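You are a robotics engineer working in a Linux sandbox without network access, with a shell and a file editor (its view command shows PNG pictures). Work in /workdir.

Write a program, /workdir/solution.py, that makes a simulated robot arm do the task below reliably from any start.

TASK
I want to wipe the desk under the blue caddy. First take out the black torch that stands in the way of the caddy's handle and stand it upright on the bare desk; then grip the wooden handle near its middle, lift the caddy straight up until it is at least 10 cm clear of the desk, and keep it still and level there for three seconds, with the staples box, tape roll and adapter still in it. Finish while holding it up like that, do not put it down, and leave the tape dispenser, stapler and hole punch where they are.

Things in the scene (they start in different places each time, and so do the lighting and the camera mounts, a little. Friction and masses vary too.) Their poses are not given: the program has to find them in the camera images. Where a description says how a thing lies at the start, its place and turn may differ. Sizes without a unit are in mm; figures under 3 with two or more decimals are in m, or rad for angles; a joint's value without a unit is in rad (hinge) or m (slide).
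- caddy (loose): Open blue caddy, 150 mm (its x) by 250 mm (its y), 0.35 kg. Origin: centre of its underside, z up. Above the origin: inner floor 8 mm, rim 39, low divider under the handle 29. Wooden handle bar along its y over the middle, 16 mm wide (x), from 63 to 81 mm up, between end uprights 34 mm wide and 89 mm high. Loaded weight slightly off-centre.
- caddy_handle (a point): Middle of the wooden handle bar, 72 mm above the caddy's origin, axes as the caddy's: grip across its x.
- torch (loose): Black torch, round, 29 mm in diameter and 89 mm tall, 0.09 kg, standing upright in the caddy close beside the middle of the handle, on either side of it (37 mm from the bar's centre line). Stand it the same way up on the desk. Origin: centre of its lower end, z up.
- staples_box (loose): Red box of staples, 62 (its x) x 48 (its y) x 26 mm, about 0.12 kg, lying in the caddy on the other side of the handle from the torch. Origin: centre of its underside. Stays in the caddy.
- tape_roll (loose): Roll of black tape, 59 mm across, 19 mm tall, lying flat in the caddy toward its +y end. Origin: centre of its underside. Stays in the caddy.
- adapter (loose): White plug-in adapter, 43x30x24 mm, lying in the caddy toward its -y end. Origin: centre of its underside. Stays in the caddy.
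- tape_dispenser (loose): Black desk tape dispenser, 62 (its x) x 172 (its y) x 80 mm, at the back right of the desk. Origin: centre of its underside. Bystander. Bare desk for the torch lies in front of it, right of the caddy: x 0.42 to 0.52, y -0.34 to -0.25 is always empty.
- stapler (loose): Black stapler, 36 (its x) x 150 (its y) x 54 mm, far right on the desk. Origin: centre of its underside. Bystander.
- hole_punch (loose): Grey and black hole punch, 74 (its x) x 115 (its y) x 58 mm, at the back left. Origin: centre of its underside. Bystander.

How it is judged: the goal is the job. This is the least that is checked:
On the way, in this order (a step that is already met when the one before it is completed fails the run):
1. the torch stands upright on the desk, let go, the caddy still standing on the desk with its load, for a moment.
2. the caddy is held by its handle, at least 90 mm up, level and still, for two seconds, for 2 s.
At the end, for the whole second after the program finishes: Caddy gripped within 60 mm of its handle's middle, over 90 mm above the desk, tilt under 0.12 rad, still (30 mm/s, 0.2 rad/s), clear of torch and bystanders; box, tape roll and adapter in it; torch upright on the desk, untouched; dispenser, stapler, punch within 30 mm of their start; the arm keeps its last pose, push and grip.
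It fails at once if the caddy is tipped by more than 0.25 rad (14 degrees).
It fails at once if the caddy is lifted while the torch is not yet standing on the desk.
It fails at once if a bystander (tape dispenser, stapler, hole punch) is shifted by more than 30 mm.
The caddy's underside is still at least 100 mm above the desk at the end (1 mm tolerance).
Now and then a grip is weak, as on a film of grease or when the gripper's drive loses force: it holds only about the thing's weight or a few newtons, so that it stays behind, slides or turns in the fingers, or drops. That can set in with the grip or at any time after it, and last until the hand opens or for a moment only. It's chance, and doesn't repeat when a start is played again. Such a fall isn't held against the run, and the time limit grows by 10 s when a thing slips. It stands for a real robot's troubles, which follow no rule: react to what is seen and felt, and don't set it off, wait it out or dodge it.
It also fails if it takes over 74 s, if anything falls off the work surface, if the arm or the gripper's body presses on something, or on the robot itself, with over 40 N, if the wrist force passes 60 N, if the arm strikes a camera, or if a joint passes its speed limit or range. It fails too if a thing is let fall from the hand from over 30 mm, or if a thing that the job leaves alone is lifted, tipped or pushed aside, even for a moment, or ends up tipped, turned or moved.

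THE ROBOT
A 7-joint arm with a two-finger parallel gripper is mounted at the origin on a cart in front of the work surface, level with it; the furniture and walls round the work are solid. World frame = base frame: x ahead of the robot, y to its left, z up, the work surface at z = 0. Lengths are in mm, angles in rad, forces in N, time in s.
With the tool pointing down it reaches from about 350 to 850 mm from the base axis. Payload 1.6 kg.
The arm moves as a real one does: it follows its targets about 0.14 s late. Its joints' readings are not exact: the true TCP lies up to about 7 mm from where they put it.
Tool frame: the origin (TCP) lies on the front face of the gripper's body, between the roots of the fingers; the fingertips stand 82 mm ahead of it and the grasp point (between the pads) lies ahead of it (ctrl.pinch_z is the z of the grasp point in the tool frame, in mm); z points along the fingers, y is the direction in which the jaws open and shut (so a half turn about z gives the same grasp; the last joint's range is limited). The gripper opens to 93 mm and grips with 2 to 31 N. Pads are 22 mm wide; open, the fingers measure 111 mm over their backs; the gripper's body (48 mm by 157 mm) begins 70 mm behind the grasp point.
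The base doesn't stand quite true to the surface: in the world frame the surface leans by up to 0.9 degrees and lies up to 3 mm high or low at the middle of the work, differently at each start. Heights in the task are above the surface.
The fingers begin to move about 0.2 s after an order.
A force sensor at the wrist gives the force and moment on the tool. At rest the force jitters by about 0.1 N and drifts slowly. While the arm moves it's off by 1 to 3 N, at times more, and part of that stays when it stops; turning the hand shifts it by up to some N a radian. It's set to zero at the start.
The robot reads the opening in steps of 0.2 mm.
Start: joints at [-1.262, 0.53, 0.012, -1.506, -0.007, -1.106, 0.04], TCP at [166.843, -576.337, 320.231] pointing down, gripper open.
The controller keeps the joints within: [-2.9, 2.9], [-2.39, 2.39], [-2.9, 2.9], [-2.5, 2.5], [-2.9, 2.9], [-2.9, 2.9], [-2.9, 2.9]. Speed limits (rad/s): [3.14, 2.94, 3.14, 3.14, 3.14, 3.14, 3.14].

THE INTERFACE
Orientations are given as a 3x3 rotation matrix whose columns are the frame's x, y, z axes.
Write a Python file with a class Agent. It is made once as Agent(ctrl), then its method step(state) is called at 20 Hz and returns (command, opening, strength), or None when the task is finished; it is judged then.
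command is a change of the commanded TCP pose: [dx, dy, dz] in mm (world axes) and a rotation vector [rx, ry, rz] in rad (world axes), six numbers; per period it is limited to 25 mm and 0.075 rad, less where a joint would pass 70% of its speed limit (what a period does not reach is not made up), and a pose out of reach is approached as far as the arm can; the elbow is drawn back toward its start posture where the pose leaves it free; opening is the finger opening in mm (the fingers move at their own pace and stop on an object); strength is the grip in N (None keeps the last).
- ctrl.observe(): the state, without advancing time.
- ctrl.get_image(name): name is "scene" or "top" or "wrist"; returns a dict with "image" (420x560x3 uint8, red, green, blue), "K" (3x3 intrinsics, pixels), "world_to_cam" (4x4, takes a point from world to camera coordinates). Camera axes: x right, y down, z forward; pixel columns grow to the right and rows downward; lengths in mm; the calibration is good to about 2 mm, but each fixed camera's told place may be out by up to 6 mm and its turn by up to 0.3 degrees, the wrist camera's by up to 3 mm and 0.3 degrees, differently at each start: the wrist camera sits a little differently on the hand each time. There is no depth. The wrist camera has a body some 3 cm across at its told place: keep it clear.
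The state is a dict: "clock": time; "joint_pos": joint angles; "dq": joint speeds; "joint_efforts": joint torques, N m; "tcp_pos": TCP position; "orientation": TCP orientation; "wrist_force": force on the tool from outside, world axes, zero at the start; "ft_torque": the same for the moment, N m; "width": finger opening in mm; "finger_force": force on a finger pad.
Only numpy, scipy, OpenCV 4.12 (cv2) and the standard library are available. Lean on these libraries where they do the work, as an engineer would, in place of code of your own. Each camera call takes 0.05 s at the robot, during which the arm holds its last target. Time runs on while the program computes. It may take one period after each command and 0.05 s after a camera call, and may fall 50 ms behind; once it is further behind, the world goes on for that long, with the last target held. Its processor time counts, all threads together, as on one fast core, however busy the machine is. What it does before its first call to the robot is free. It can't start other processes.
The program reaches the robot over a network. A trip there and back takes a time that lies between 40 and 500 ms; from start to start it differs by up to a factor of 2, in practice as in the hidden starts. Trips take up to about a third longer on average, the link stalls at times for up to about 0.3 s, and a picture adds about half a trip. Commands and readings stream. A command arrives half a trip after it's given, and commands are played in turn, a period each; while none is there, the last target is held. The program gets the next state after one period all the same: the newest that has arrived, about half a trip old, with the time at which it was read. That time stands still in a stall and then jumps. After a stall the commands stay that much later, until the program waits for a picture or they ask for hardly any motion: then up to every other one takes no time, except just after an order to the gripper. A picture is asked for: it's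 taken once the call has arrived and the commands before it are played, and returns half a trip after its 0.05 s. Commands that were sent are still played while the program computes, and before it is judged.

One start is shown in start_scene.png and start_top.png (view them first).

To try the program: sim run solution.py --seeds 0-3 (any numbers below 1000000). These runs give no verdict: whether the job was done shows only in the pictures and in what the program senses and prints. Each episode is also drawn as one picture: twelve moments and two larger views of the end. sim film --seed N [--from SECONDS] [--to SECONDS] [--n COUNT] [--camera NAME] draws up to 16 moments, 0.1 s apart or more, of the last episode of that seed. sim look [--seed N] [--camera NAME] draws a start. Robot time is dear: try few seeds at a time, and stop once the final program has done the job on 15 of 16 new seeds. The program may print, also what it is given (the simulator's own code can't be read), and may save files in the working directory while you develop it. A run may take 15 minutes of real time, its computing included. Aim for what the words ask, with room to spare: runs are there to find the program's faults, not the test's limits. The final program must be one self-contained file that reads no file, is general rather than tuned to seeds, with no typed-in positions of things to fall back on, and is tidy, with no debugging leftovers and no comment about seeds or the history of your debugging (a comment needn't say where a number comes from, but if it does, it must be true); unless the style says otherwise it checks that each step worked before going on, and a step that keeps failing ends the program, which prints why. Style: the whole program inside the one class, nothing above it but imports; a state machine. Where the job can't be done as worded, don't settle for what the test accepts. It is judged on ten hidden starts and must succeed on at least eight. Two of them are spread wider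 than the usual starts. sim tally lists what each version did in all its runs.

```bash
cd /workdir; ls -la; sim --help; nproc; python3 -V
```

View /workdir/start_scene.png

View /workdir/start_top.png

```text
total 712
drwxr-xr-x  3 agent agent   4096 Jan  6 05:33 .
drwxr-xr-x 23 root  root    4096 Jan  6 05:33 ..
drwxr-xr-x  2 agent agent   4096 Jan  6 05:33 pics
-rw-r--r--  1 agent agent 347723 Jan  1  1970 start_scene.png
-rw-r--r--  1 agent agent 365031 Jan  1  1970 start_top.png
usage: sim [-h] {run,look,film,tally} ...

positional arguments:
  {run,look,film,tally}

options:
  -h, --help            show this help message and exit
4
Python 3.13.15
```

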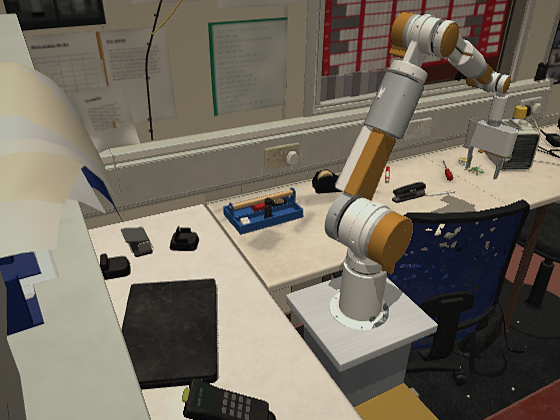

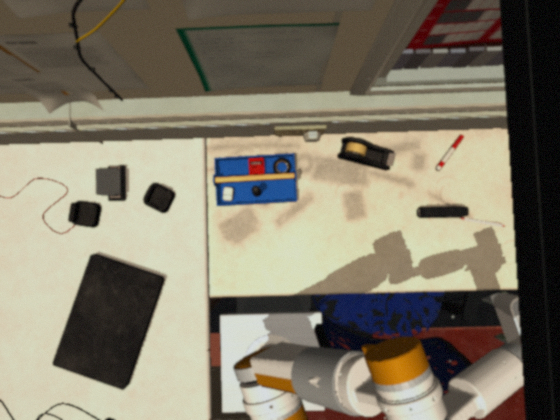

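```bash
cd /workdir; for c in run look film tally; do sim $c --help; done; ls pics; python3 -c "import numpy,scipy,cv2;print(numpy.__version__,scipy.__version__,cv2.__version__)"; sim tally
```

```text
usage: sim run [-h] [--seeds SEEDS] [--film] program

positional arguments:
  program

options:
  -h, --help     show this help message and exit
  --seeds SEEDS
  --film
usage: sim look [-h] [--seed SEED] [--camera CAMERA]

options:
  -h, --help       show this help message and exit
  --seed SEED
  --camera CAMERA
usage: sim film [-h] [--seed SEED] [--from START] [--to STOP] [--n N]
                [--camera CAMERA]

options:
  -h, --help       show this help message and exit
  --seed SEED
  --from START
  --to STOP
  --n N
  --camera CAMERA
usage: sim tally [-h] [program]

positional arguments:
  program

options:
  -h, --help  show this help message and exit
2.3.5 1.16.1 4.12.0
no runs yet
```

```bash
cd /workdir; mkdir -p dev; cat > dev/probe.py <<'E'
import numpy as np, cv2, pickle, time
class Agent:
    def __init__(s, ctrl):
        s.c=ctrl; s.n=0
        np.set_printoptions(precision=3,suppress=True)
        print([a for a in dir(ctrl) if not a.startswith('_')], ctrl.pinch_z)
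        st=ctrl.observe(); print(st)
        d={}
        for n in ('scene','top','wrist'):
            d[n]=ctrl.get_image(n); print(n,d[n].keys(),d[n]['K'],np.linalg.inv(d[n]['world_to_cam']),ctrl.observe()['clock'])
        d['st']=st
        pickle.dump(d,open('/workdir/dev/probe.pkl','wb'))
    def step(s,st):
        return None
E
sim run dev/probe.py --seeds 0; for s in 1 2 3 4 5 6; do sim look --seed $s --camera top; done; sim look --seed 0 --camera wrist; ls pics dev
```

```text
seed 0: ran (1.79 s)
  peaks (forces smoothed over 0.04 s; joint_speed as a share of its limit): {'wrist_N': 0.02, 'joint_speed': 0.0}
  printed:
    ['MotionError', 'get_image', 'observe', 'pinch_z'] 70.2
    {'clock': 0.0, 'joint_pos': array([-1.262,  0.53 ,  0.012, -1.506, -0.007, -1.106,  0.04 ]), 'dq': array([-0.002, -0.001, -0.001,  0.   ,  0.001,  0.002,  0.001]), 'joint_efforts': array([ -0.132, -31.049,  -1.262,   9.631,  -0.426,   0.03 ,   0.013]), 'tcp_pos': array([ 166.901, -576.284,  320.206]), 'orientation': array([[ 0.278, -0.961,  0.   ],
           [-0.961, -0.278,  0.   ],
           [-0.   , -0.   , -1.   ]]), 'wrist_force': array([0., 0., 0.]), 'ft_torque': array([-0.002, -0.001, -0.003]), 'finger_force': 0.0, 'width': 93.314}
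    scene dict_keys(['image', 'K', 'world_to_cam']) [[505.781   0.    292.402]
     [  0.    505.781 211.82 ]
     [  0.      0.      1.   ]] [[  -0.488   -0.432    0.759 -870.473]
     [  -0.872    0.273   -0.405  669.929]
     [  -0.032   -0.859   -0.51   964.127]
     [   0.       0.       0.       1.   ]] 0.125
    top dict_keys(['image', 'K', 'world_to_cam']) [[435.751   0.    268.784]
     [  0.    435.751 209.861]
     [  0.      0.      1.   ]] [[   0.003   -0.997    0.079  392.428]
     [  -1.      -0.002    0.007  -17.349]
     [  -0.007   -0.079   -0.997 1385.944]
     [   0.       0.       0.       1.   ]] 0.2667
    wrist dict_keys(['image', 'K', 'world_to_cam']) [[396.161   0.    278.081]
     [  0.    396.161 202.62 ]
     [  0.      0.      1.   ]] [[  -0.96    -0.268   -0.079  189.486]
     [  -0.279    0.921    0.273 -648.442]
     [  -0.       0.284   -0.959  391.134]
     [   0.       0.       0.       1.   ]] 0.4583
1 run
picture: /workdir/pics/look_1.png
picture: /workdir/pics/look_2.png
picture: /workdir/pics/look_3.png
picture: /workdir/pics/look_4.png
picture: /workdir/pics/look_5.png
picture: /workdir/pics/look_6.png
picture: /workdir/pics/look_7.png
dev:
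probe.pkl
probe.py

pics:
look_1.png
look_2.png
look_3.png
look_4.png
look_5.png
look_6.png
look_7.png
```

```bash
cd /workdir; python3 -c "
import cv2,numpy as np
im=[cv2.imread(f'pics/look_{i}.png') for i in range(1,7)]
print(im[0].shape)
cv2.imwrite('dev/m.png',np.vstack([np.hstack(im[:3]),np.hstack(im[3:])]))"
```

View /workdir/dev/m.png

View /workdir/pics/look_7.png

```text
(420, 560, 3)
```

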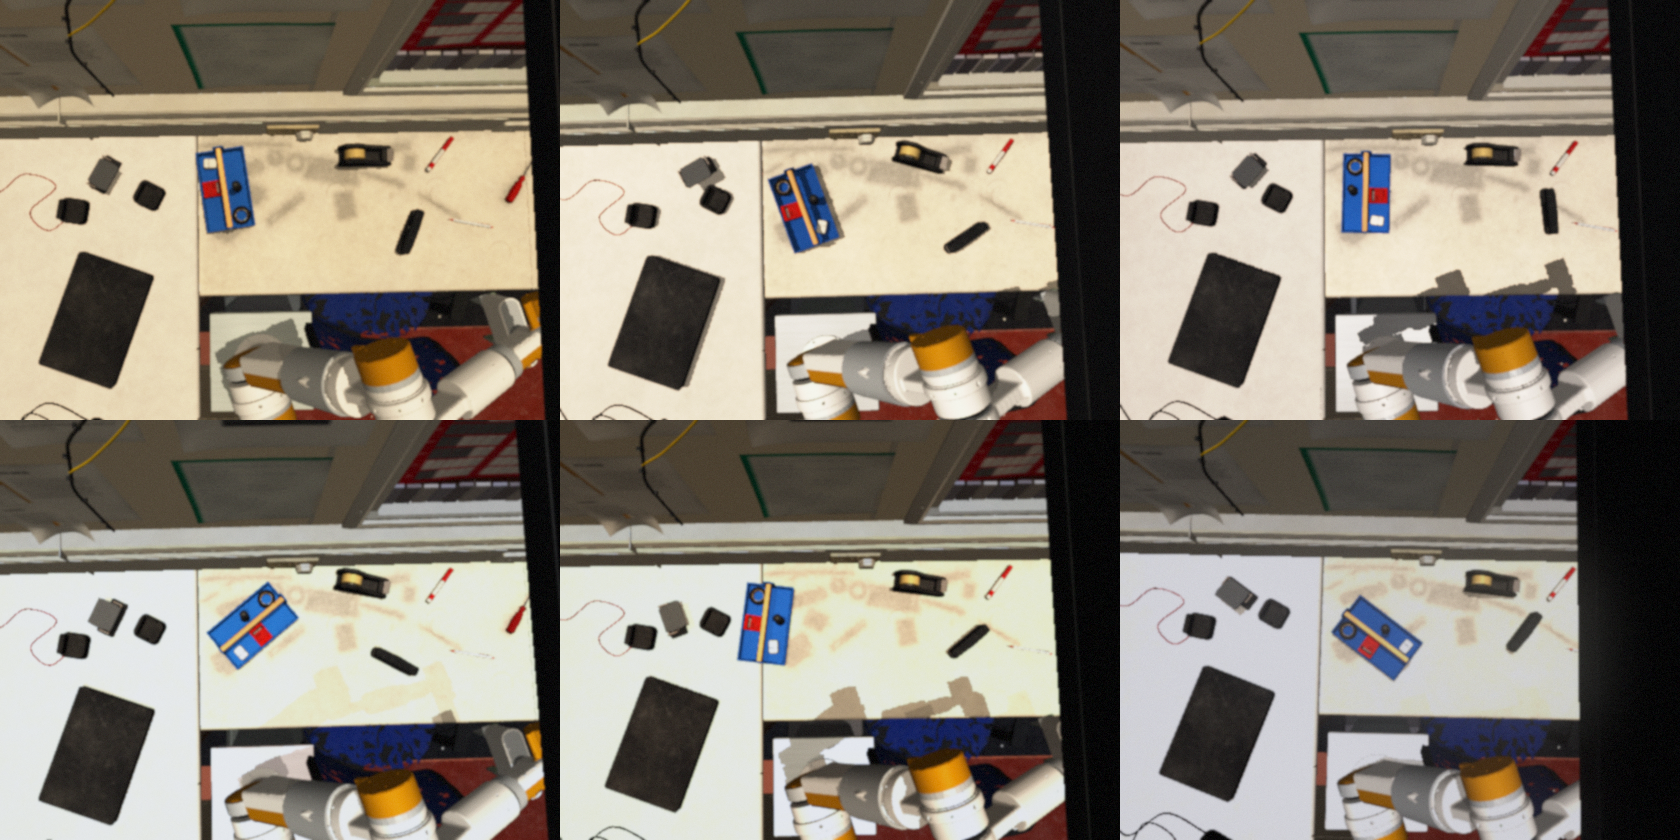

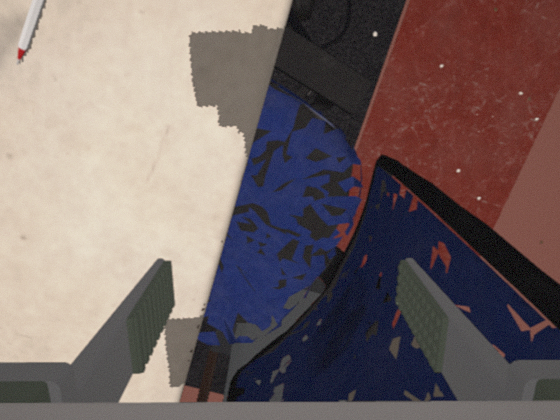

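```bash
cd /workdir; cat > dev/survey.py <<'E'
import numpy as np, cv2, pickle, time
from scipy.spatial.transform import Rotation as Ro
class Agent:
    def __init__(s, ctrl):
        s.c=ctrl; np.set_printoptions(precision=3,suppress=True)
        s.st=ctrl.observe(); s.p=s.st['tcp_pos'].copy(); s.R=s.st['orientation'].copy(); s.w=93; s.pics=[]; s.log=[]
        s.g=s.run()
    def step(s,st):
        s.st=st; s.log.append((st,s.p.copy(),s.w))
        return next(s.g,None)
    def pic(s,n):
        d=s.c.get_image(n); d['st']=s.c.observe(); d['name']=n; s.pics.append(d); return d
    def move(s,p,yaw,v=300):
        R=np.array([[np.cos(yaw),np.sin(yaw),0],[np.sin(yaw),-np.cos(yaw),0],[0,0,-1]])
        rv=Ro.from_matrix(R@s.R.T).as_rotvec(); d=np.array(p)-s.p
        n=int(max(np.linalg.norm(d)/v,np.linalg.norm(rv)/0.9,.3)*1.5*20)+1
        u=np.linspace(0,1,n+1); u=np.diff(3*u*u-2*u**3)
        for k in u:
            s.p=s.p+d*k
            yield np.r_[d*k,rv*k],s.w,20
        s.R=R
        for k in range(10): yield np.zeros(6),s.w,20
    def run(s):
        d=s.pic('top'); s.pic('scene')
        hsv=cv2.cvtColor(d['image'],cv2.COLOR_RGB2HSV)
        m=cv2.inRange(hsv,(98,120,70),(118,255,255)); v,u=np.nonzero(m)
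        T=np.linalg.inv(d['world_to_cam']); r=np.c_[u,v,np.ones(len(u))]@np.linalg.inv(d['K']).T@T[:3,:3].T
        P=T[:3,3]+r*((30-T[2,3])/r[:,2])[:,None]; P=P[(P[:,0]>330)&(P[:,0]<760)&(abs(P[:,1])<400)]
        (cx,cy),(a,b),an=cv2.minAreaRect(P[:,:2].astype(np.float32)); an=np.radians(an)+(np.pi/2 if a>b else 0)
        an=(an+np.pi/2)%np.pi-np.pi/2
        print(cx,cy,a,b,an)
        yield from s.move([440,-295,300],-0.6); s.pic('wrist')
        yield from s.move([cx-20,cy,300],0); s.pic('wrist'); print(s.st['joint_pos'],s.st['tcp_pos'],s.p)
        yield from s.move([cx-20,cy,300],-1.57); s.pic('wrist'); s.pic('top');print(s.st['joint_pos'],s.st['tcp_pos'],s.p)
        yield from s.move([cx-20,cy,220],-1.57); s.pic('wrist'); s.pic('scene')
        s.w=30
        for k in range(30): yield np.zeros(6),s.w,20
        s.pic('wrist')
        s.w=0
        for k in range(20): yield np.zeros(6),s.w,20
        s.pic('wrist')
        pickle.dump((s.pics,s.log),open(f'/workdir/dev/survey_{int(cx)}_{int(cy)}.pkl','wb'))
E
sim run dev/survey.py --seeds 0,4; ls dev pics
```

```text
seed 0: ran (13.96 s)
  peaks (forces smoothed over 0.04 s; joint_speed as a share of its limit): {'wrist_N': 1.01, 'joint_speed': 0.25}
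  printed:
    535.6229248046875 -36.61701965332031 148.01461791992188 250.63369750976562 0.11982957407125272
    [-0.168  0.381  0.184 -1.811 -0.084 -0.957  0.052] [515.391 -37.318 300.132] [515.623 -36.617 300.   ]
    [ 0.102  0.449 -0.185 -1.729  0.097 -0.973  1.45 ] [515.7   -36.567 300.123] [515.623 -36.617 300.   ]
seed 4: ran (14.37 s)
  peaks (forces smoothed over 0.04 s; joint_speed as a share of its limit): {'wrist_N': 1.57, 'joint_speed': 0.25}
  printed:
    521.35986328125 20.151779174804688 146.1548614501953 247.16751098632812 0.6721911801998148
    [-0.066  0.354  0.194 -1.853 -0.084 -0.941  0.166] [501.084  19.329 300.374] [501.36   20.152 300.   ]
    [ 0.223  0.425 -0.193 -1.768  0.096 -0.958  1.562] [501.425  20.257 300.612] [501.36   20.152 300.   ]
seed 0 drawn, picture: /workdir/pics/film_3_0.png
seed 4 drawn, picture: /workdir/pics/film_3_4.png
2 run
dev:
m.png
probe.pkl
probe.py
survey.py
survey_521_20.pkl
survey_535_-36.pkl

pics:
film_3_0.png
film_3_4.png
look_1.png
look_2.png
look_3.png
look_4.png
look_5.png
look_6.png
look_7.png
```

```bash
cd /workdir; python3 -c "
import cv2,numpy as np,pickle
for f in ['521_20','535_-36']:
  p,l=pickle.load(open(f'dev/survey_{f}.pkl','rb'))
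  im=[d['image'][...,::-1] for d in p][1:]
  cv2.imwrite(f'dev/m{f}.png',np.vstack([np.hstack(im[:3]),np.hstack(im[3:6]),np.hstack(im[6:9])]))"
```

View /workdir/dev/m521_20.png

View /workdir/dev/m535_-36.png

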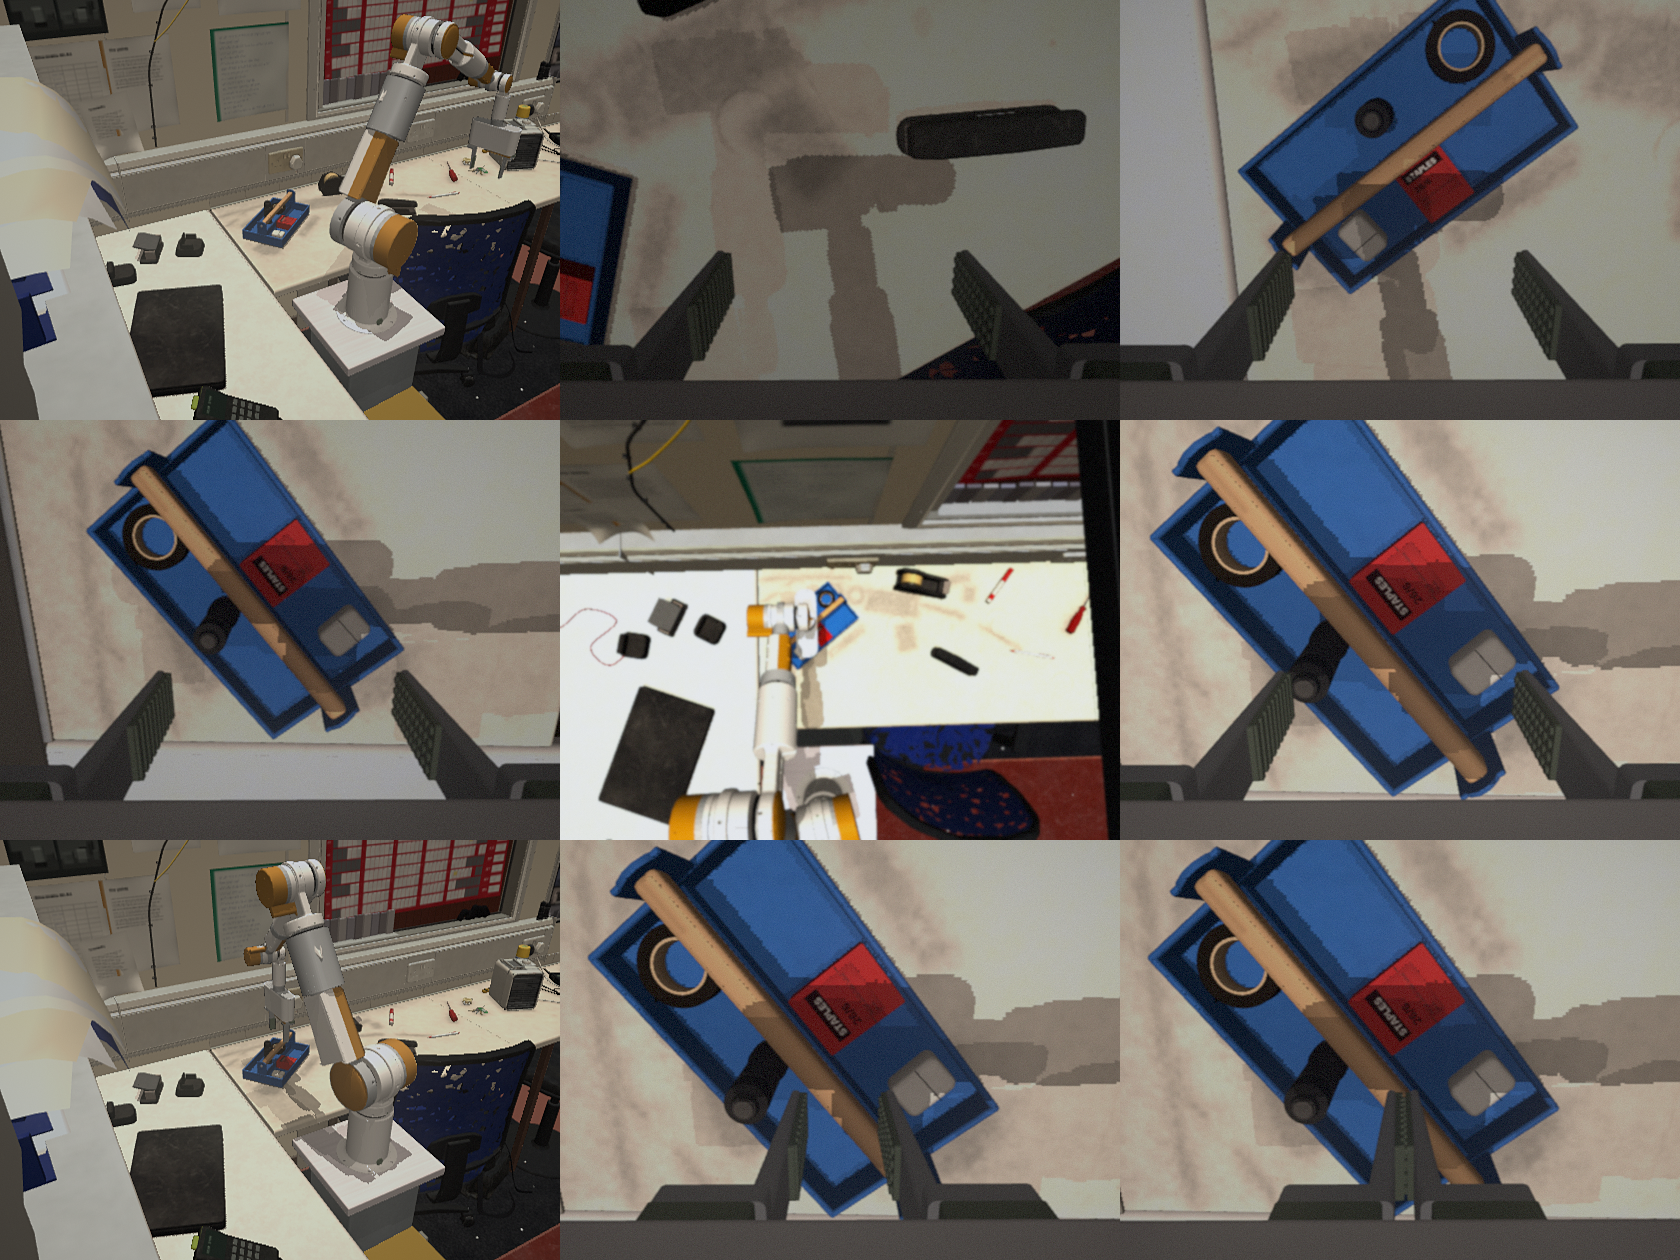

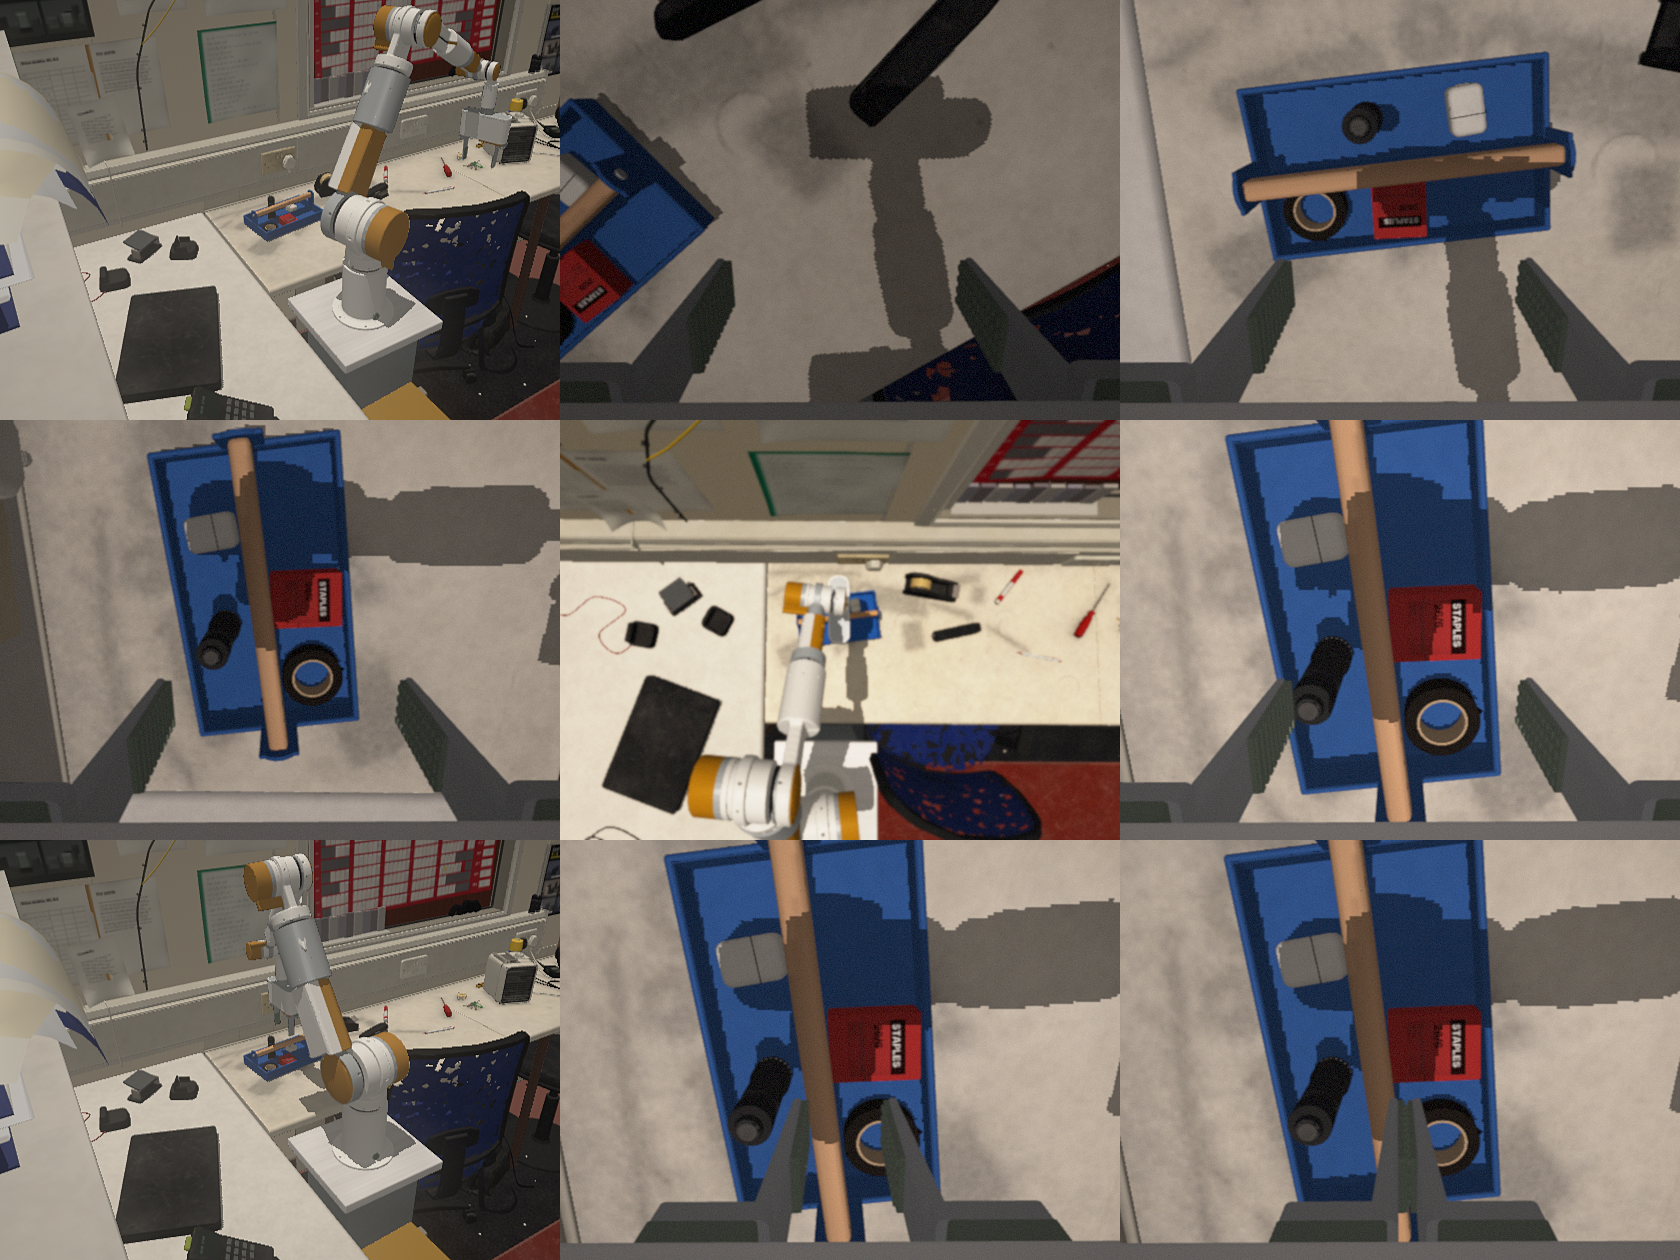

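```bash
cd /workdir; cat > dev/a.py <<'E'
import cv2,numpy as np,pickle
np.set_printoptions(precision=2,suppress=True,linewidth=170)
out=[]
for f,c in [('521_20',[(2,255,118),(4,215,205),(6,195,245)]),('535_-36',[(2,242,122),(4,220,220),(6,200,260)])]:
  p,l=pickle.load(open(f'dev/survey_{f}.pkl','rb'))
  row=[]
  for i,u,v in c:
    i=3 if i==2 else i
    im=p[i]['image'][v-60:v+60,u-60:u+60,::-1]
    row.append(cv2.resize((255*(im/255.)**.55).astype(np.uint8),None,fx=4,fy=4,interpolation=cv2.INTER_CUBIC))
  out.append(np.hstack(row))
  for d in p:
    if d['name']=='wrist':
      T=np.eye(4);T[:3,:3]=d['st']['orientation'];T[:3,3]=d['st']['tcp_pos']
      X=np.linalg.inv(T)@np.linalg.inv(d['world_to_cam']); print(X[:3,3],X[:3,2],d['K'][0],d['K'][1,2],d['st']['clock'],d['st']['width'])
  for st,pp,w in l[::4]: print(round(st['clock'],2),st['tcp_pos']-pp,st['wrist_force'],st['ft_torque'],w,st['width'],round(st['finger_force'],1))
cv2.imwrite('dev/m.png',np.vstack(out))
E
python3 dev/a.py
```

View /workdir/dev/m.png

```text
[ 75.57  -1.57 -70.96] [-0.28  0.    0.96] [396.16   0.   278.08] 202.61998548512614 2.9417 92.92599999999999
[ 75.54  -1.53 -70.96] [-0.28  0.    0.96] [396.16   0.   278.08] 202.61998548512614 5.45 92.92599999999999
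[ 75.61  -1.64 -70.94] [-0.28  0.    0.96] [396.16   0.   278.08] 202.61998548512614 8.7583 92.92599999999999
[ 75.55  -1.7  -71.15] [-0.28 -0.    0.96] [396.16   0.   278.08] 202.61998548512614 10.075 92.92599999999999
[ 75.56  -1.64 -70.91] [-0.28  0.    0.96] [396.16   0.   278.08] 202.61998548512614 11.8833 30.07
[ 75.54  -1.64 -70.93] [-0.28  0.    0.96] [396.16   0.   278.08] 202.61998548512614 13.0417 0.388
0.0 [0. 0. 0.] [0. 0. 0.] [ 0.01 -0.    0.01] 93 93.314 0.0
0.48 [-7.63 -7.87  0.61] [-0.15  0.05 -0.09] [ 0.    0.01 -0.  ] 93 93.314 0.0
0.68 [-21.42 -21.82   1.39] [-0.24  0.06  0.4 ] [-0.01  0.02 -0.01] 93 92.92599999999999 0.0
0.88 [-30.58 -31.54   2.81] [ 0.38  0.28 -0.2 ] [-0.01 -0.01 -0.01] 93 92.92599999999999 0.0
1.07 [-38.51 -39.86   3.61] [1.   0.21 0.77] [-0.02 -0.01 -0.  ] 93 92.92599999999999 0.0
1.28 [-40.64 -41.96   3.99] [ 0.52 -0.3   0.16] [-0.01 -0.02  0.01] 93 92.92599999999999 0.0
1.48 [-40.87 -42.03   4.16] [ 1.57 -1.04 -1.98] [-0.02 -0.03  0.  ] 93 92.92599999999999 0.0
1.68 [-37.74 -38.64   3.96] [ 1.25 -1.11 -0.12] [-0.03 -0.04  0.01] 93 92.92599999999999 0.0
1.88 [-31.28 -31.67   3.47] [ 2.5  -1.08  0.14] [-0.03 -0.05  0.02] 93 92.92599999999999 0.0
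2.08 [-21.87 -20.86   3.  ] [ 2.51 -1.11  0.46] [-0.03 -0.08  0.02] 93 92.92599999999999 0.0
2.28 [-8.66 -7.74  1.47] [ 2.05 -1.06  0.12] [-0.02 -0.08  0.02] 93 92.92599999999999 0.0
2.48 [-0.26 -0.12  0.41] [ 2.33 -1.37 -0.06] [-0.02 -0.08  0.01] 93 92.92599999999999 0.0
2.68 [-0.56 -0.56  0.61] [ 2.08 -1.27  0.21] [-0.04 -0.06  0.02] 93 92.92599999999999 0.0
3.04 [-0.82 -3.47  0.47] [ 2.08 -1.29 -0.02] [-0.04 -0.06  0.01] 93 92.92599999999999 0.0
3.24 [ -4.24 -24.09   0.37] [ 2.49 -1.77 -0.4 ] [-0.09 -0.08  0.01] 93 92.92599999999999 0.0
3.44 [ -8.53 -42.33   0.13] [ 3.5  -2.14  0.08] [-0.08 -0.07  0.02] 93 92.92599999999999 0.0
3.64 [-10.34 -52.99   0.8 ] [ 2.71 -0.6  -1.21] [-0.06 -0.09  0.02] 93 92.92599999999999 0.0
3.84 [-11.28 -57.59   0.97] [ 2.84 -1.59  0.7 ] [-0.05 -0.09  0.02] 93 92.92599999999999 0.0
3.97 [-15.01 -76.69   1.11] [ 3.34 -2.53 -0.79] [-0.05 -0.11  0.03] 93 92.92599999999999 0.0
4.24 [-14.01 -70.69   1.16] [ 4.18 -1.49 -0.09] [-0.02 -0.13  0.03] 93 92.92599999999999 0.0
4.44 [-15.34 -78.11   0.67] [ 4.26 -2.75 -0.34] [-0.08 -0.12  0.04] 93 92.92599999999999 0.0
4.64 [ -8.21 -39.24   0.38] [ 4.84 -1.53 -0.37] [-0.03 -0.13  0.04] 93 92.92599999999999 0.0
4.84 [-2.27 -9.35  0.27] [ 4.93 -0.75  0.78] [-0.02 -0.13  0.04] 93 92.92599999999999 0.0
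5.04 [-0.26 -0.66  0.34] [ 4.55 -1.15 -0.29] [-0.02 -0.14  0.05] 93 92.92599999999999 0.0
5.6 [-0.1  -0.05  0.42] [ 4.67 -1.   -0.03] [-0.04 -0.13  0.04] 93 92.92599999999999 0.0
5.8 [-0.08 -0.07  0.57] [ 4.57 -1.41  0.03] [-0.03 -0.14  0.04] 93 92.92599999999999 0.0
6.0 [-0.07 -0.07  0.47] [ 4.32 -1.67 -0.2 ] [-0.04 -0.13  0.04] 93 92.92599999999999 0.0
6.2 [-0.09  0.03  0.47] [ 4.18 -1.19  0.19] [-0.05 -0.13  0.03] 93 92.92599999999999 0.0
6.4 [-0.08  0.02  0.47] [ 3.65 -1.97  0.2 ] [-0.05 -0.1   0.03] 93 92.92599999999999 0.0
6.6 [-0.1   0.04  0.46] [ 2.91 -1.38  0.09] [-0.04 -0.08  0.03] 93 92.92599999999999 0.0
6.8 [-0.03 -0.01  0.49] [ 1.94 -0.91 -0.31] [-0.05 -0.07  0.01] 93 92.92599999999999 0.0
7.0 [-0.07  0.03  0.44] [ 1.88 -1.36  0.05] [-0.03 -0.05  0.01] 93 92.92599999999999 0.0
7.2 [-0.08  0.03  0.44] [ 0.95 -0.96 -0.13] [-0.03 -0.03  0.  ] 93 92.92599999999999 0.0
7.4 [-0.04  0.06  0.44] [ 0.48 -0.38  0.02] [-0.01 -0.01 -0.  ] 93 92.92599999999999 0.0
7.6 [-0.05  0.02  0.43] [0.29 0.33 0.25] [-0. -0.  0.] 93 92.92599999999999 0.0
7.8 [-0.07  0.04  0.41] [ 0.48  0.5  -0.31] [ 0.01 -0.01 -0.01] 93 92.92599999999999 0.0
8.0 [-0.08  0.03  0.4 ] [-0.29  1.47 -0.06] [ 0.04  0.   -0.01] 93 92.92599999999999 0.0
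8.2 [-0.03  0.03  0.4 ] [-0.07  0.93 -0.21] [ 0.03  0.   -0.02] 93 92.92599999999999 0.0
8.4 [0.48 0.59 0.48] [-0.26  1.43 -0.02] [ 0.04  0.   -0.01] 93 92.92599999999999 0.0
8.6 [0.07 0.1  0.61] [-0.26  1.02 -0.24] [ 0.04  0.01 -0.02] 93 92.92599999999999 0.0
9.12 [ 0.27 -0.1  27.92] [-0.14  0.7   1.09] [ 0.04  0.02 -0.01] 93 92.92599999999999 0.0
9.32 [ 0.68 -0.04 45.98] [-0.06  1.43  0.59] [ 0.04  0.   -0.  ] 93 92.92599999999999 0.0
9.52 [-0.81 -0.11 10.58] [ 0.41  0.65 -0.71] [ 0.04  0.01 -0.  ] 93 92.92599999999999 0.0
9.71 [-0.39 -0.03 -0.05] [-0.09  0.83  0.17] [0.03 0.   0.01] 93 92.92599999999999 0.0
9.92 [0.31 0.08 1.7 ] [-0.2   0.81  0.01] [ 0.03  0.01 -0.01] 93 92.92599999999999 0.0
10.43 [-0.   -0.01  0.81] [-0.29  1.09 -0.15] [ 0.03  0.01 -0.  ] 30 92.92599999999999 0.0
10.62 [-0.1   0.05  0.29] [-0.36  1.03  0.08] [ 0.03  0.01 -0.  ] 30 67.512 0.0
10.82 [-0.1  -0.01  0.06] [-0.47  1.   -0.11] [ 0.03  0.01 -0.  ] 30 31.234 0.0
11.03 [-0.1  -0.03  0.41] [-0.46  1.25  0.02] [0.04 0.01 0.  ] 30 30.07 0.0
11.22 [-0.07  0.01  0.5 ] [-0.48  1.2   0.08] [0.03 0.02 0.  ] 30 30.07 0.0
11.43 [-0.09  0.02  0.47] [-0.41  1.18  0.1 ] [ 0.04  0.01 -0.01] 30 30.07 0.0
11.62 [-0.07 -0.02  0.47] [-0.41  1.24  0.1 ] [ 0.03  0.01 -0.  ] 30 30.07 0.0
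11.98 [-0.1   0.05  0.5 ] [-0.41  1.23  0.1 ] [ 0.04  0.02 -0.01] 0 30.07 0.0
12.18 [-0.12 -0.04  0.46] [-0.26  1.14  0.16] [ 0.04  0.01 -0.01] 0 26.578 0.0
12.38 [-0.11 -0.01  0.48] [-0.25  1.21  0.25] [ 0.04  0.02 -0.  ] 0 0.776 0.0
12.58 [-0.11 -0.04  0.45] [-0.19  1.21  0.03] [ 0.04  0.01 -0.01] 0 0.388 0.0
12.78 [-0.07 -0.03  0.5 ] [-0.28  1.33  0.04] [ 0.04  0.01 -0.01] 0 0.388 0.0
[ 75.58  -1.56 -70.98] [-0.28  0.    0.96] [396.16   0.   278.08] 202.61998548512614 2.95 92.92599999999999
[ 75.54  -1.56 -70.93] [-0.28  0.    0.96] [396.16   0.   278.08] 202.61998548512614 4.9667 92.92599999999999
[ 75.57  -1.64 -70.93] [-0.28  0.    0.96] [396.16   0.   278.08] 202.61998548512614 8.275 92.92599999999999
[ 75.58  -1.67 -71.15] [-0.28 -0.    0.96] [396.16   0.   278.08] 202.61998548512614 9.65 92.92599999999999
[ 75.58  -1.64 -70.95] [-0.28  0.    0.96] [396.16   0.   278.08] 202.61998548512614 11.4667 30.07
[ 75.55  -1.63 -70.89] [-0.28  0.    0.96] [396.16   0.   278.08] 202.61998548512614 12.625 0.388
0.0 [0. 0. 0.] [0. 0. 0.] [-0. -0. -0.] 93 93.314 0.0
0.47 [-7.68 -7.94  0.71] [-0.01 -0.16 -0.31] [-0.    0.01  0.  ] 93 93.314 0.0
0.68 [-22.57 -23.15   1.63] [-1.33 -0.01  0.04] [-0.01  0.04 -0.  ] 93 92.92599999999999 0.0
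0.88 [-32.78 -33.82   2.56] [-1.   -0.13 -0.42] [-0.01  0.04 -0.  ] 93 92.92599999999999 0.0
1.07 [-39.95 -41.36   3.4 ] [-1.59  0.69  0.05] [-0.01  0.06 -0.  ] 93 92.92599999999999 0.0
1.27 [-43.88 -45.4    3.87] [-2.53  0.03  0.03] [0.   0.07 0.01] 93 92.92599999999999 0.0
1.48 [-44.23 -45.6    4.03] [-2.85  0.29  0.04] [0.   0.11 0.01] 93 92.92599999999999 0.0
1.68 [-41.   -42.05   3.84] [-3.79 -0.41 -0.12] [0.01 0.13 0.01] 93 92.92599999999999 0.0
1.88 [-34.15 -34.71   3.28] [-3.93 -0.22 -0.2 ] [0.   0.13 0.01] 93 92.92599999999999 0.0
2.08 [-23.96 -23.28   2.88] [-4.76 -0.44 -0.29] [-0.01  0.16  0.03] 93 92.92599999999999 0.0
2.27 [-10.02  -9.04   1.22] [-4.92 -0.06  0.13] [-0.01  0.18  0.03] 93 92.92599999999999 0.0
2.48 [-0.34 -0.31 -0.02] [-5.31 -0.54 -0.33] [-0.01  0.17  0.03] 93 92.92599999999999 0.0
2.67 [-0.57 -0.6   0.13] [-5.29 -0.76 -0.3 ] [-0.04  0.18  0.03] 93 92.92599999999999 0.0
3.05 [-1.33 -4.23 -0.  ] [-5.16 -0.89 -0.26] [-0.03  0.18  0.02] 93 92.92599999999999 0.0
3.25 [ -7.77 -28.42  -0.1 ] [-5.44 -1.7   0.24] [-0.07  0.19  0.03] 93 92.92599999999999 0.0
3.45 [-14.17 -47.88  -0.3 ] [-6.39 -1.45  0.62] [-0.06  0.21  0.03] 93 92.92599999999999 0.0
3.65 [-16.54 -56.78   0.36] [-7.26 -1.77 -0.58] [-0.06  0.24  0.04] 93 92.92599999999999 0.0
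3.85 [-16.34 -55.91   0.56] [-6.71 -2.55  0.17] [-0.08  0.26  0.05] 93 92.92599999999999 0.0
4.05 [-13.28 -44.54   0.59] [-7.63 -2.95  0.03] [-0.09  0.26  0.06] 93 92.92599999999999 0.0
4.25 [ -7.76 -22.64   0.56] [-8.11 -3.95  0.37] [-0.1   0.28  0.07] 93 92.92599999999999 0.0
4.45 [-0.98 -1.17  0.18] [-8.19 -3.31 -0.44] [-0.1   0.28  0.06] 93 92.92599999999999 0.0
4.65 [-0.38 -0.78  0.03] [-8.65 -4.22 -0.1 ] [-0.15  0.3   0.07] 93 92.92599999999999 0.0
5.02 [-0.11 -0.35  0.02] [-8.85 -4.29 -0.12] [-0.14  0.3   0.07] 93 92.92599999999999 0.0
5.22 [-0.05  0.18  0.08] [-8.69 -4.41  0.15] [-0.14  0.3   0.07] 93 92.92599999999999 0.0
5.42 [-0.09 -0.26  0.04] [-8.64 -3.71 -0.4 ] [-0.13  0.29  0.06] 93 92.92599999999999 0.0
5.62 [-0.07 -0.04  0.01] [-8.5  -3.09  0.09] [-0.11  0.29  0.07] 93 92.92599999999999 0.0
5.82 [-0.06  0.01 -0.  ] [-7.57 -2.61 -0.  ] [-0.08  0.27  0.05] 93 92.92599999999999 0.0
6.02 [-0.06 -0.02 -0.02] [-6.94 -1.43  0.02] [-0.05  0.23  0.05] 93 92.92599999999999 0.0
6.22 [-0.03 -0.01 -0.02] [-5.82 -1.86  0.15] [-0.04  0.19  0.02] 93 92.92599999999999 0.0
6.42 [-0.06 -0.04 -0.02] [-5.24 -0.26 -0.4 ] [-0.02  0.16  0.03] 93 92.92599999999999 0.0
6.62 [-0.07 -0.01 -0.04] [-3.41  0.36 -0.02] [0.01 0.12 0.01] 93 92.92599999999999 0.0
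6.82 [-0.07 -0.04 -0.03] [-1.84  0.08 -0.29] [0.01 0.07 0.  ] 93 92.92599999999999 0.0
7.02 [-0.04 -0.04  0.  ] [-0.74  0.07 -0.05] [-0.    0.02  0.  ] 93 92.92599999999999 0.0
7.22 [-0.04  0.03 -0.04] [ 0.37  0.4  -0.2 ] [ 0.01 -0.02 -0.  ] 93 92.92599999999999 0.0
7.42 [-0.04  0.02 -0.05] [ 0.93 -0.28 -0.04] [-0.02 -0.04 -0.  ] 93 92.92599999999999 0.0
7.62 [-0.04 -0.03 -0.06] [ 1.97 -0.34 -0.15] [-0.02 -0.07  0.01] 93 92.92599999999999 0.0
7.82 [ 0.25  0.32 -0.14] [ 2.24 -0.26 -0.2 ] [-0.02 -0.07  0.  ] 93 92.92599999999999 0.0
8.02 [0.24 0.29 0.09] [ 2.19 -0.65  0.07] [-0.02 -0.07  0.  ] 93 92.92599999999999 0.0
8.53 [-0.07 -0.08  8.36] [ 2.05 -0.49  0.09] [-0.03 -0.07  0.  ] 93 92.92599999999999 0.0
8.72 [ 0.88 -0.31 44.1 ] [ 2.71 -0.62  1.48] [-0.03 -0.08  0.  ] 93 92.92599999999999 0.0
8.93 [ 0.07 -0.15 30.58] [ 1.52 -0.8   0.34] [-0.02 -0.08  0.  ] 93 92.92599999999999 0.0
9.12 [-1.25 -0.05  0.09] [ 1.98 -0.59 -0.56] [-0.02 -0.06  0.  ] 93 92.92599999999999 0.0
9.32 [ 0.37 -0.1   0.92] [ 2.12 -0.6   0.13] [-0.03 -0.07 -0.  ] 93 92.92599999999999 0.0
9.91 [ 0.   -0.12  0.43] [ 2.02 -0.84  0.03] [-0.02 -0.08  0.  ] 30 92.92599999999999 0.0
10.11 [-0.08 -0.03  0.02] [ 1.94 -0.68  0.16] [-0.03 -0.07 -0.01] 30 89.628 0.0
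10.31 [-0.15 -0.04 -0.51] [ 2.14 -0.92 -0.1 ] [-0.03 -0.07 -0.  ] 30 37.830000000000005 0.0
10.51 [-0.07 -0.06 -0.18] [ 2.17 -0.62  0.11] [-0.02 -0.07 -0.  ] 30 30.07 0.0
10.71 [-0.05 -0.07  0.01] [ 2.11 -0.68 -0.01] [-0.02 -0.07  0.01] 30 30.07 0.0
10.91 [-0.07 -0.08  0.03] [ 2.32 -0.64  0.1 ] [-0.03 -0.08  0.01] 30 30.07 0.0
11.11 [-0.05 -0.08  0.03] [ 2.   -0.61  0.05] [-0.02 -0.07 -0.  ] 30 30.07 0.0
11.31 [-0.04 -0.05  0.02] [ 2.07 -0.64 -0.06] [-0.02 -0.08  0.  ] 30 30.07 0.0
11.67 [-0.03 -0.06  0.06] [ 2.   -0.81  0.14] [-0.02 -0.07  0.  ] 0 30.07 0.0
11.87 [-0.07 -0.   -0.01] [ 2.01 -0.76  0.12] [-0.02 -0.07  0.  ] 0 5.626 0.0
12.07 [-0.06 -0.06  0.01] [ 2.37 -0.83  0.02] [-0.02 -0.07 -0.01] 0 0.388 0.0
12.27 [-0.04 -0.08  0.05] [ 2.13 -0.89 -0.  ] [-0.03 -0.07 -0.  ] 0 0.388 0.0
12.47 [-0.08 -0.07  0.02] [ 2.21 -0.52  0.04] [-0.02 -0.07  0.01] 0 0.388 0.0
```

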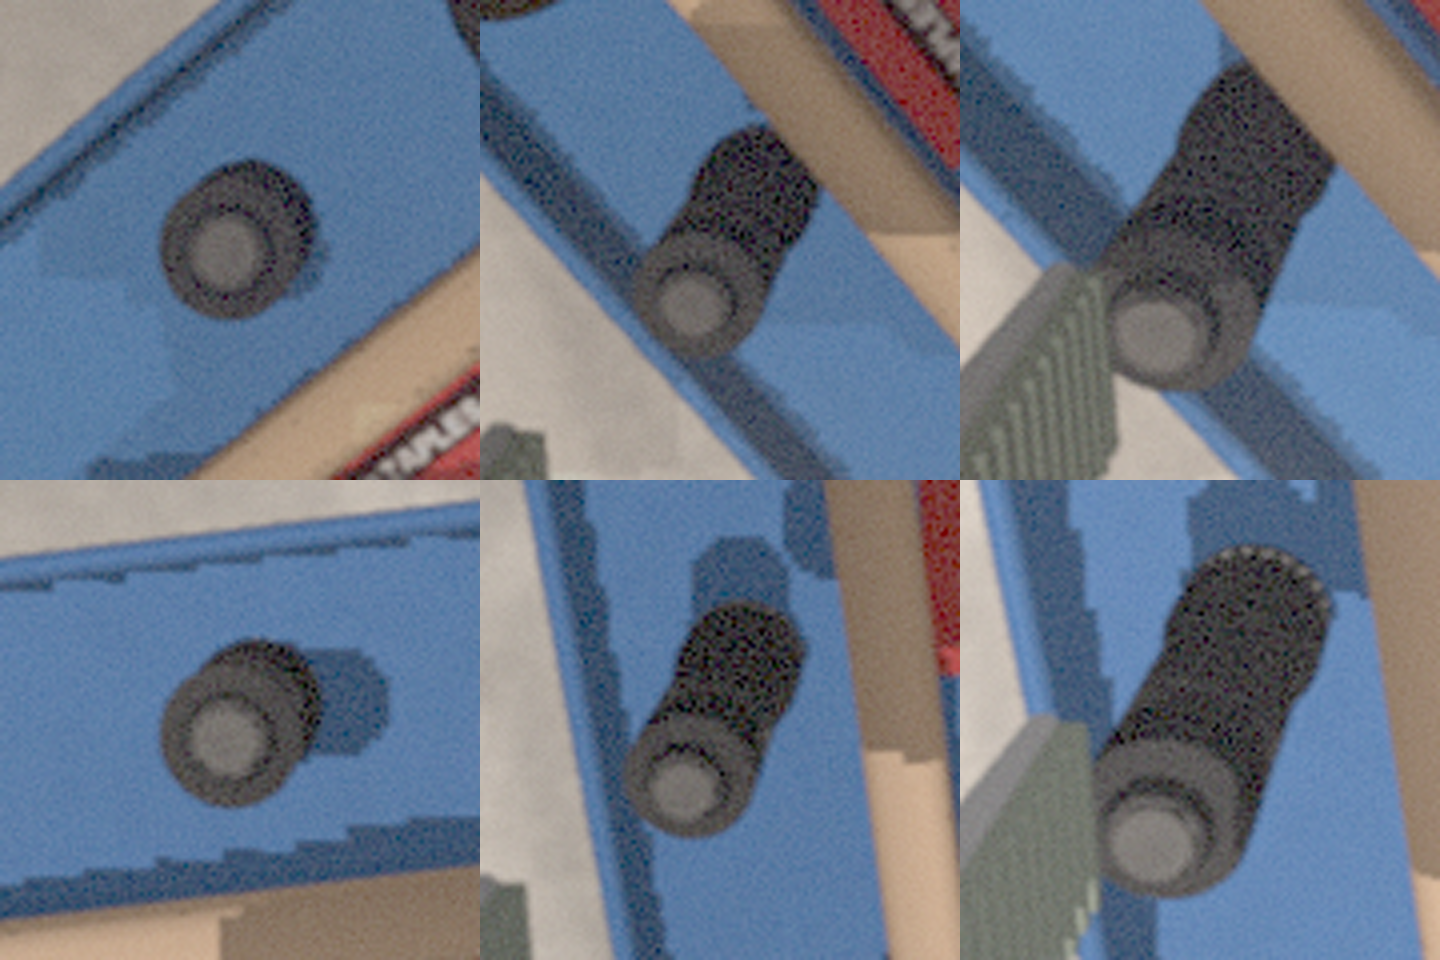

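```bash
cd /workdir; cat > dev/a.py <<'E'
import cv2,numpy as np,pickle
from scipy.optimize import least_squares
from scipy.spatial.transform import Rotation as Ro
np.set_printoptions(precision=2,suppress=True,linewidth=170)
p,l=pickle.load(open('dev/survey_535_-36.pkl','rb'))
a=cv2.resize(p[0]['image'][60:200,200:400,::-1],None,fx=5,fy=5,interpolation=cv2.INTER_CUBIC)
b=cv2.resize(p[1]['image'][90:230,180:380,::-1],None,fx=5,fy=5,interpolation=cv2.INTER_CUBIC)
cv2.imwrite('dev/m.png',np.hstack([a,b]))
l=l+pickle.load(open('dev/survey_521_20.pkl','rb'))[1]
Q=np.array([s[0]['joint_pos'] for s in l])[::5];P=np.array([s[0]['tcp_pos'] for s in l])[::5];R=np.array([s[0]['orientation'] for s in l])[::5]
import itertools
def fk(q,L,sg):
    M=np.eye(3);x=np.zeros(3)
    for i,ax in enumerate('zyzyzyz'):
        M=M@Ro.from_euler(ax,q[i]*sg[i]).as_matrix()
        if i%2==0: x=x+M[:,2]*L[i//2]
    return x,M
for sg in itertools.product([1,-1],repeat=7):
    D=np.array([fk(q,[0]*4,sg)[1].T@r for q,r in zip(Q[::6],R[::6])])
    if D.std(0).max()<.02:
        r=least_squares(lambda L:np.ravel([fk(q,L,sg)[0]-x for q,x in zip(Q,P)]),[300,400,400,200]);print(sg,D.mean(0),r.x,abs(r.fun).max())
E
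python3 dev/a.py
```

View /workdir/dev/m.png

```text
(1, 1, 1, -1, 1, -1, 1) [[-1. -0.  0.]
 [ 0. -1. -0.]
 [ 0.  0.  1.]] [3934.91  447.83  411.97 3809.25] 32.671181077293795
(1, -1, 1, 1, 1, 1, 1) [[-1.  0. -0.]
 [ 0. -1. -0.]
 [-0. -0.  1.]] [-7350.93  -566.76  -339.   -7937.23] 124.33799435923672
```

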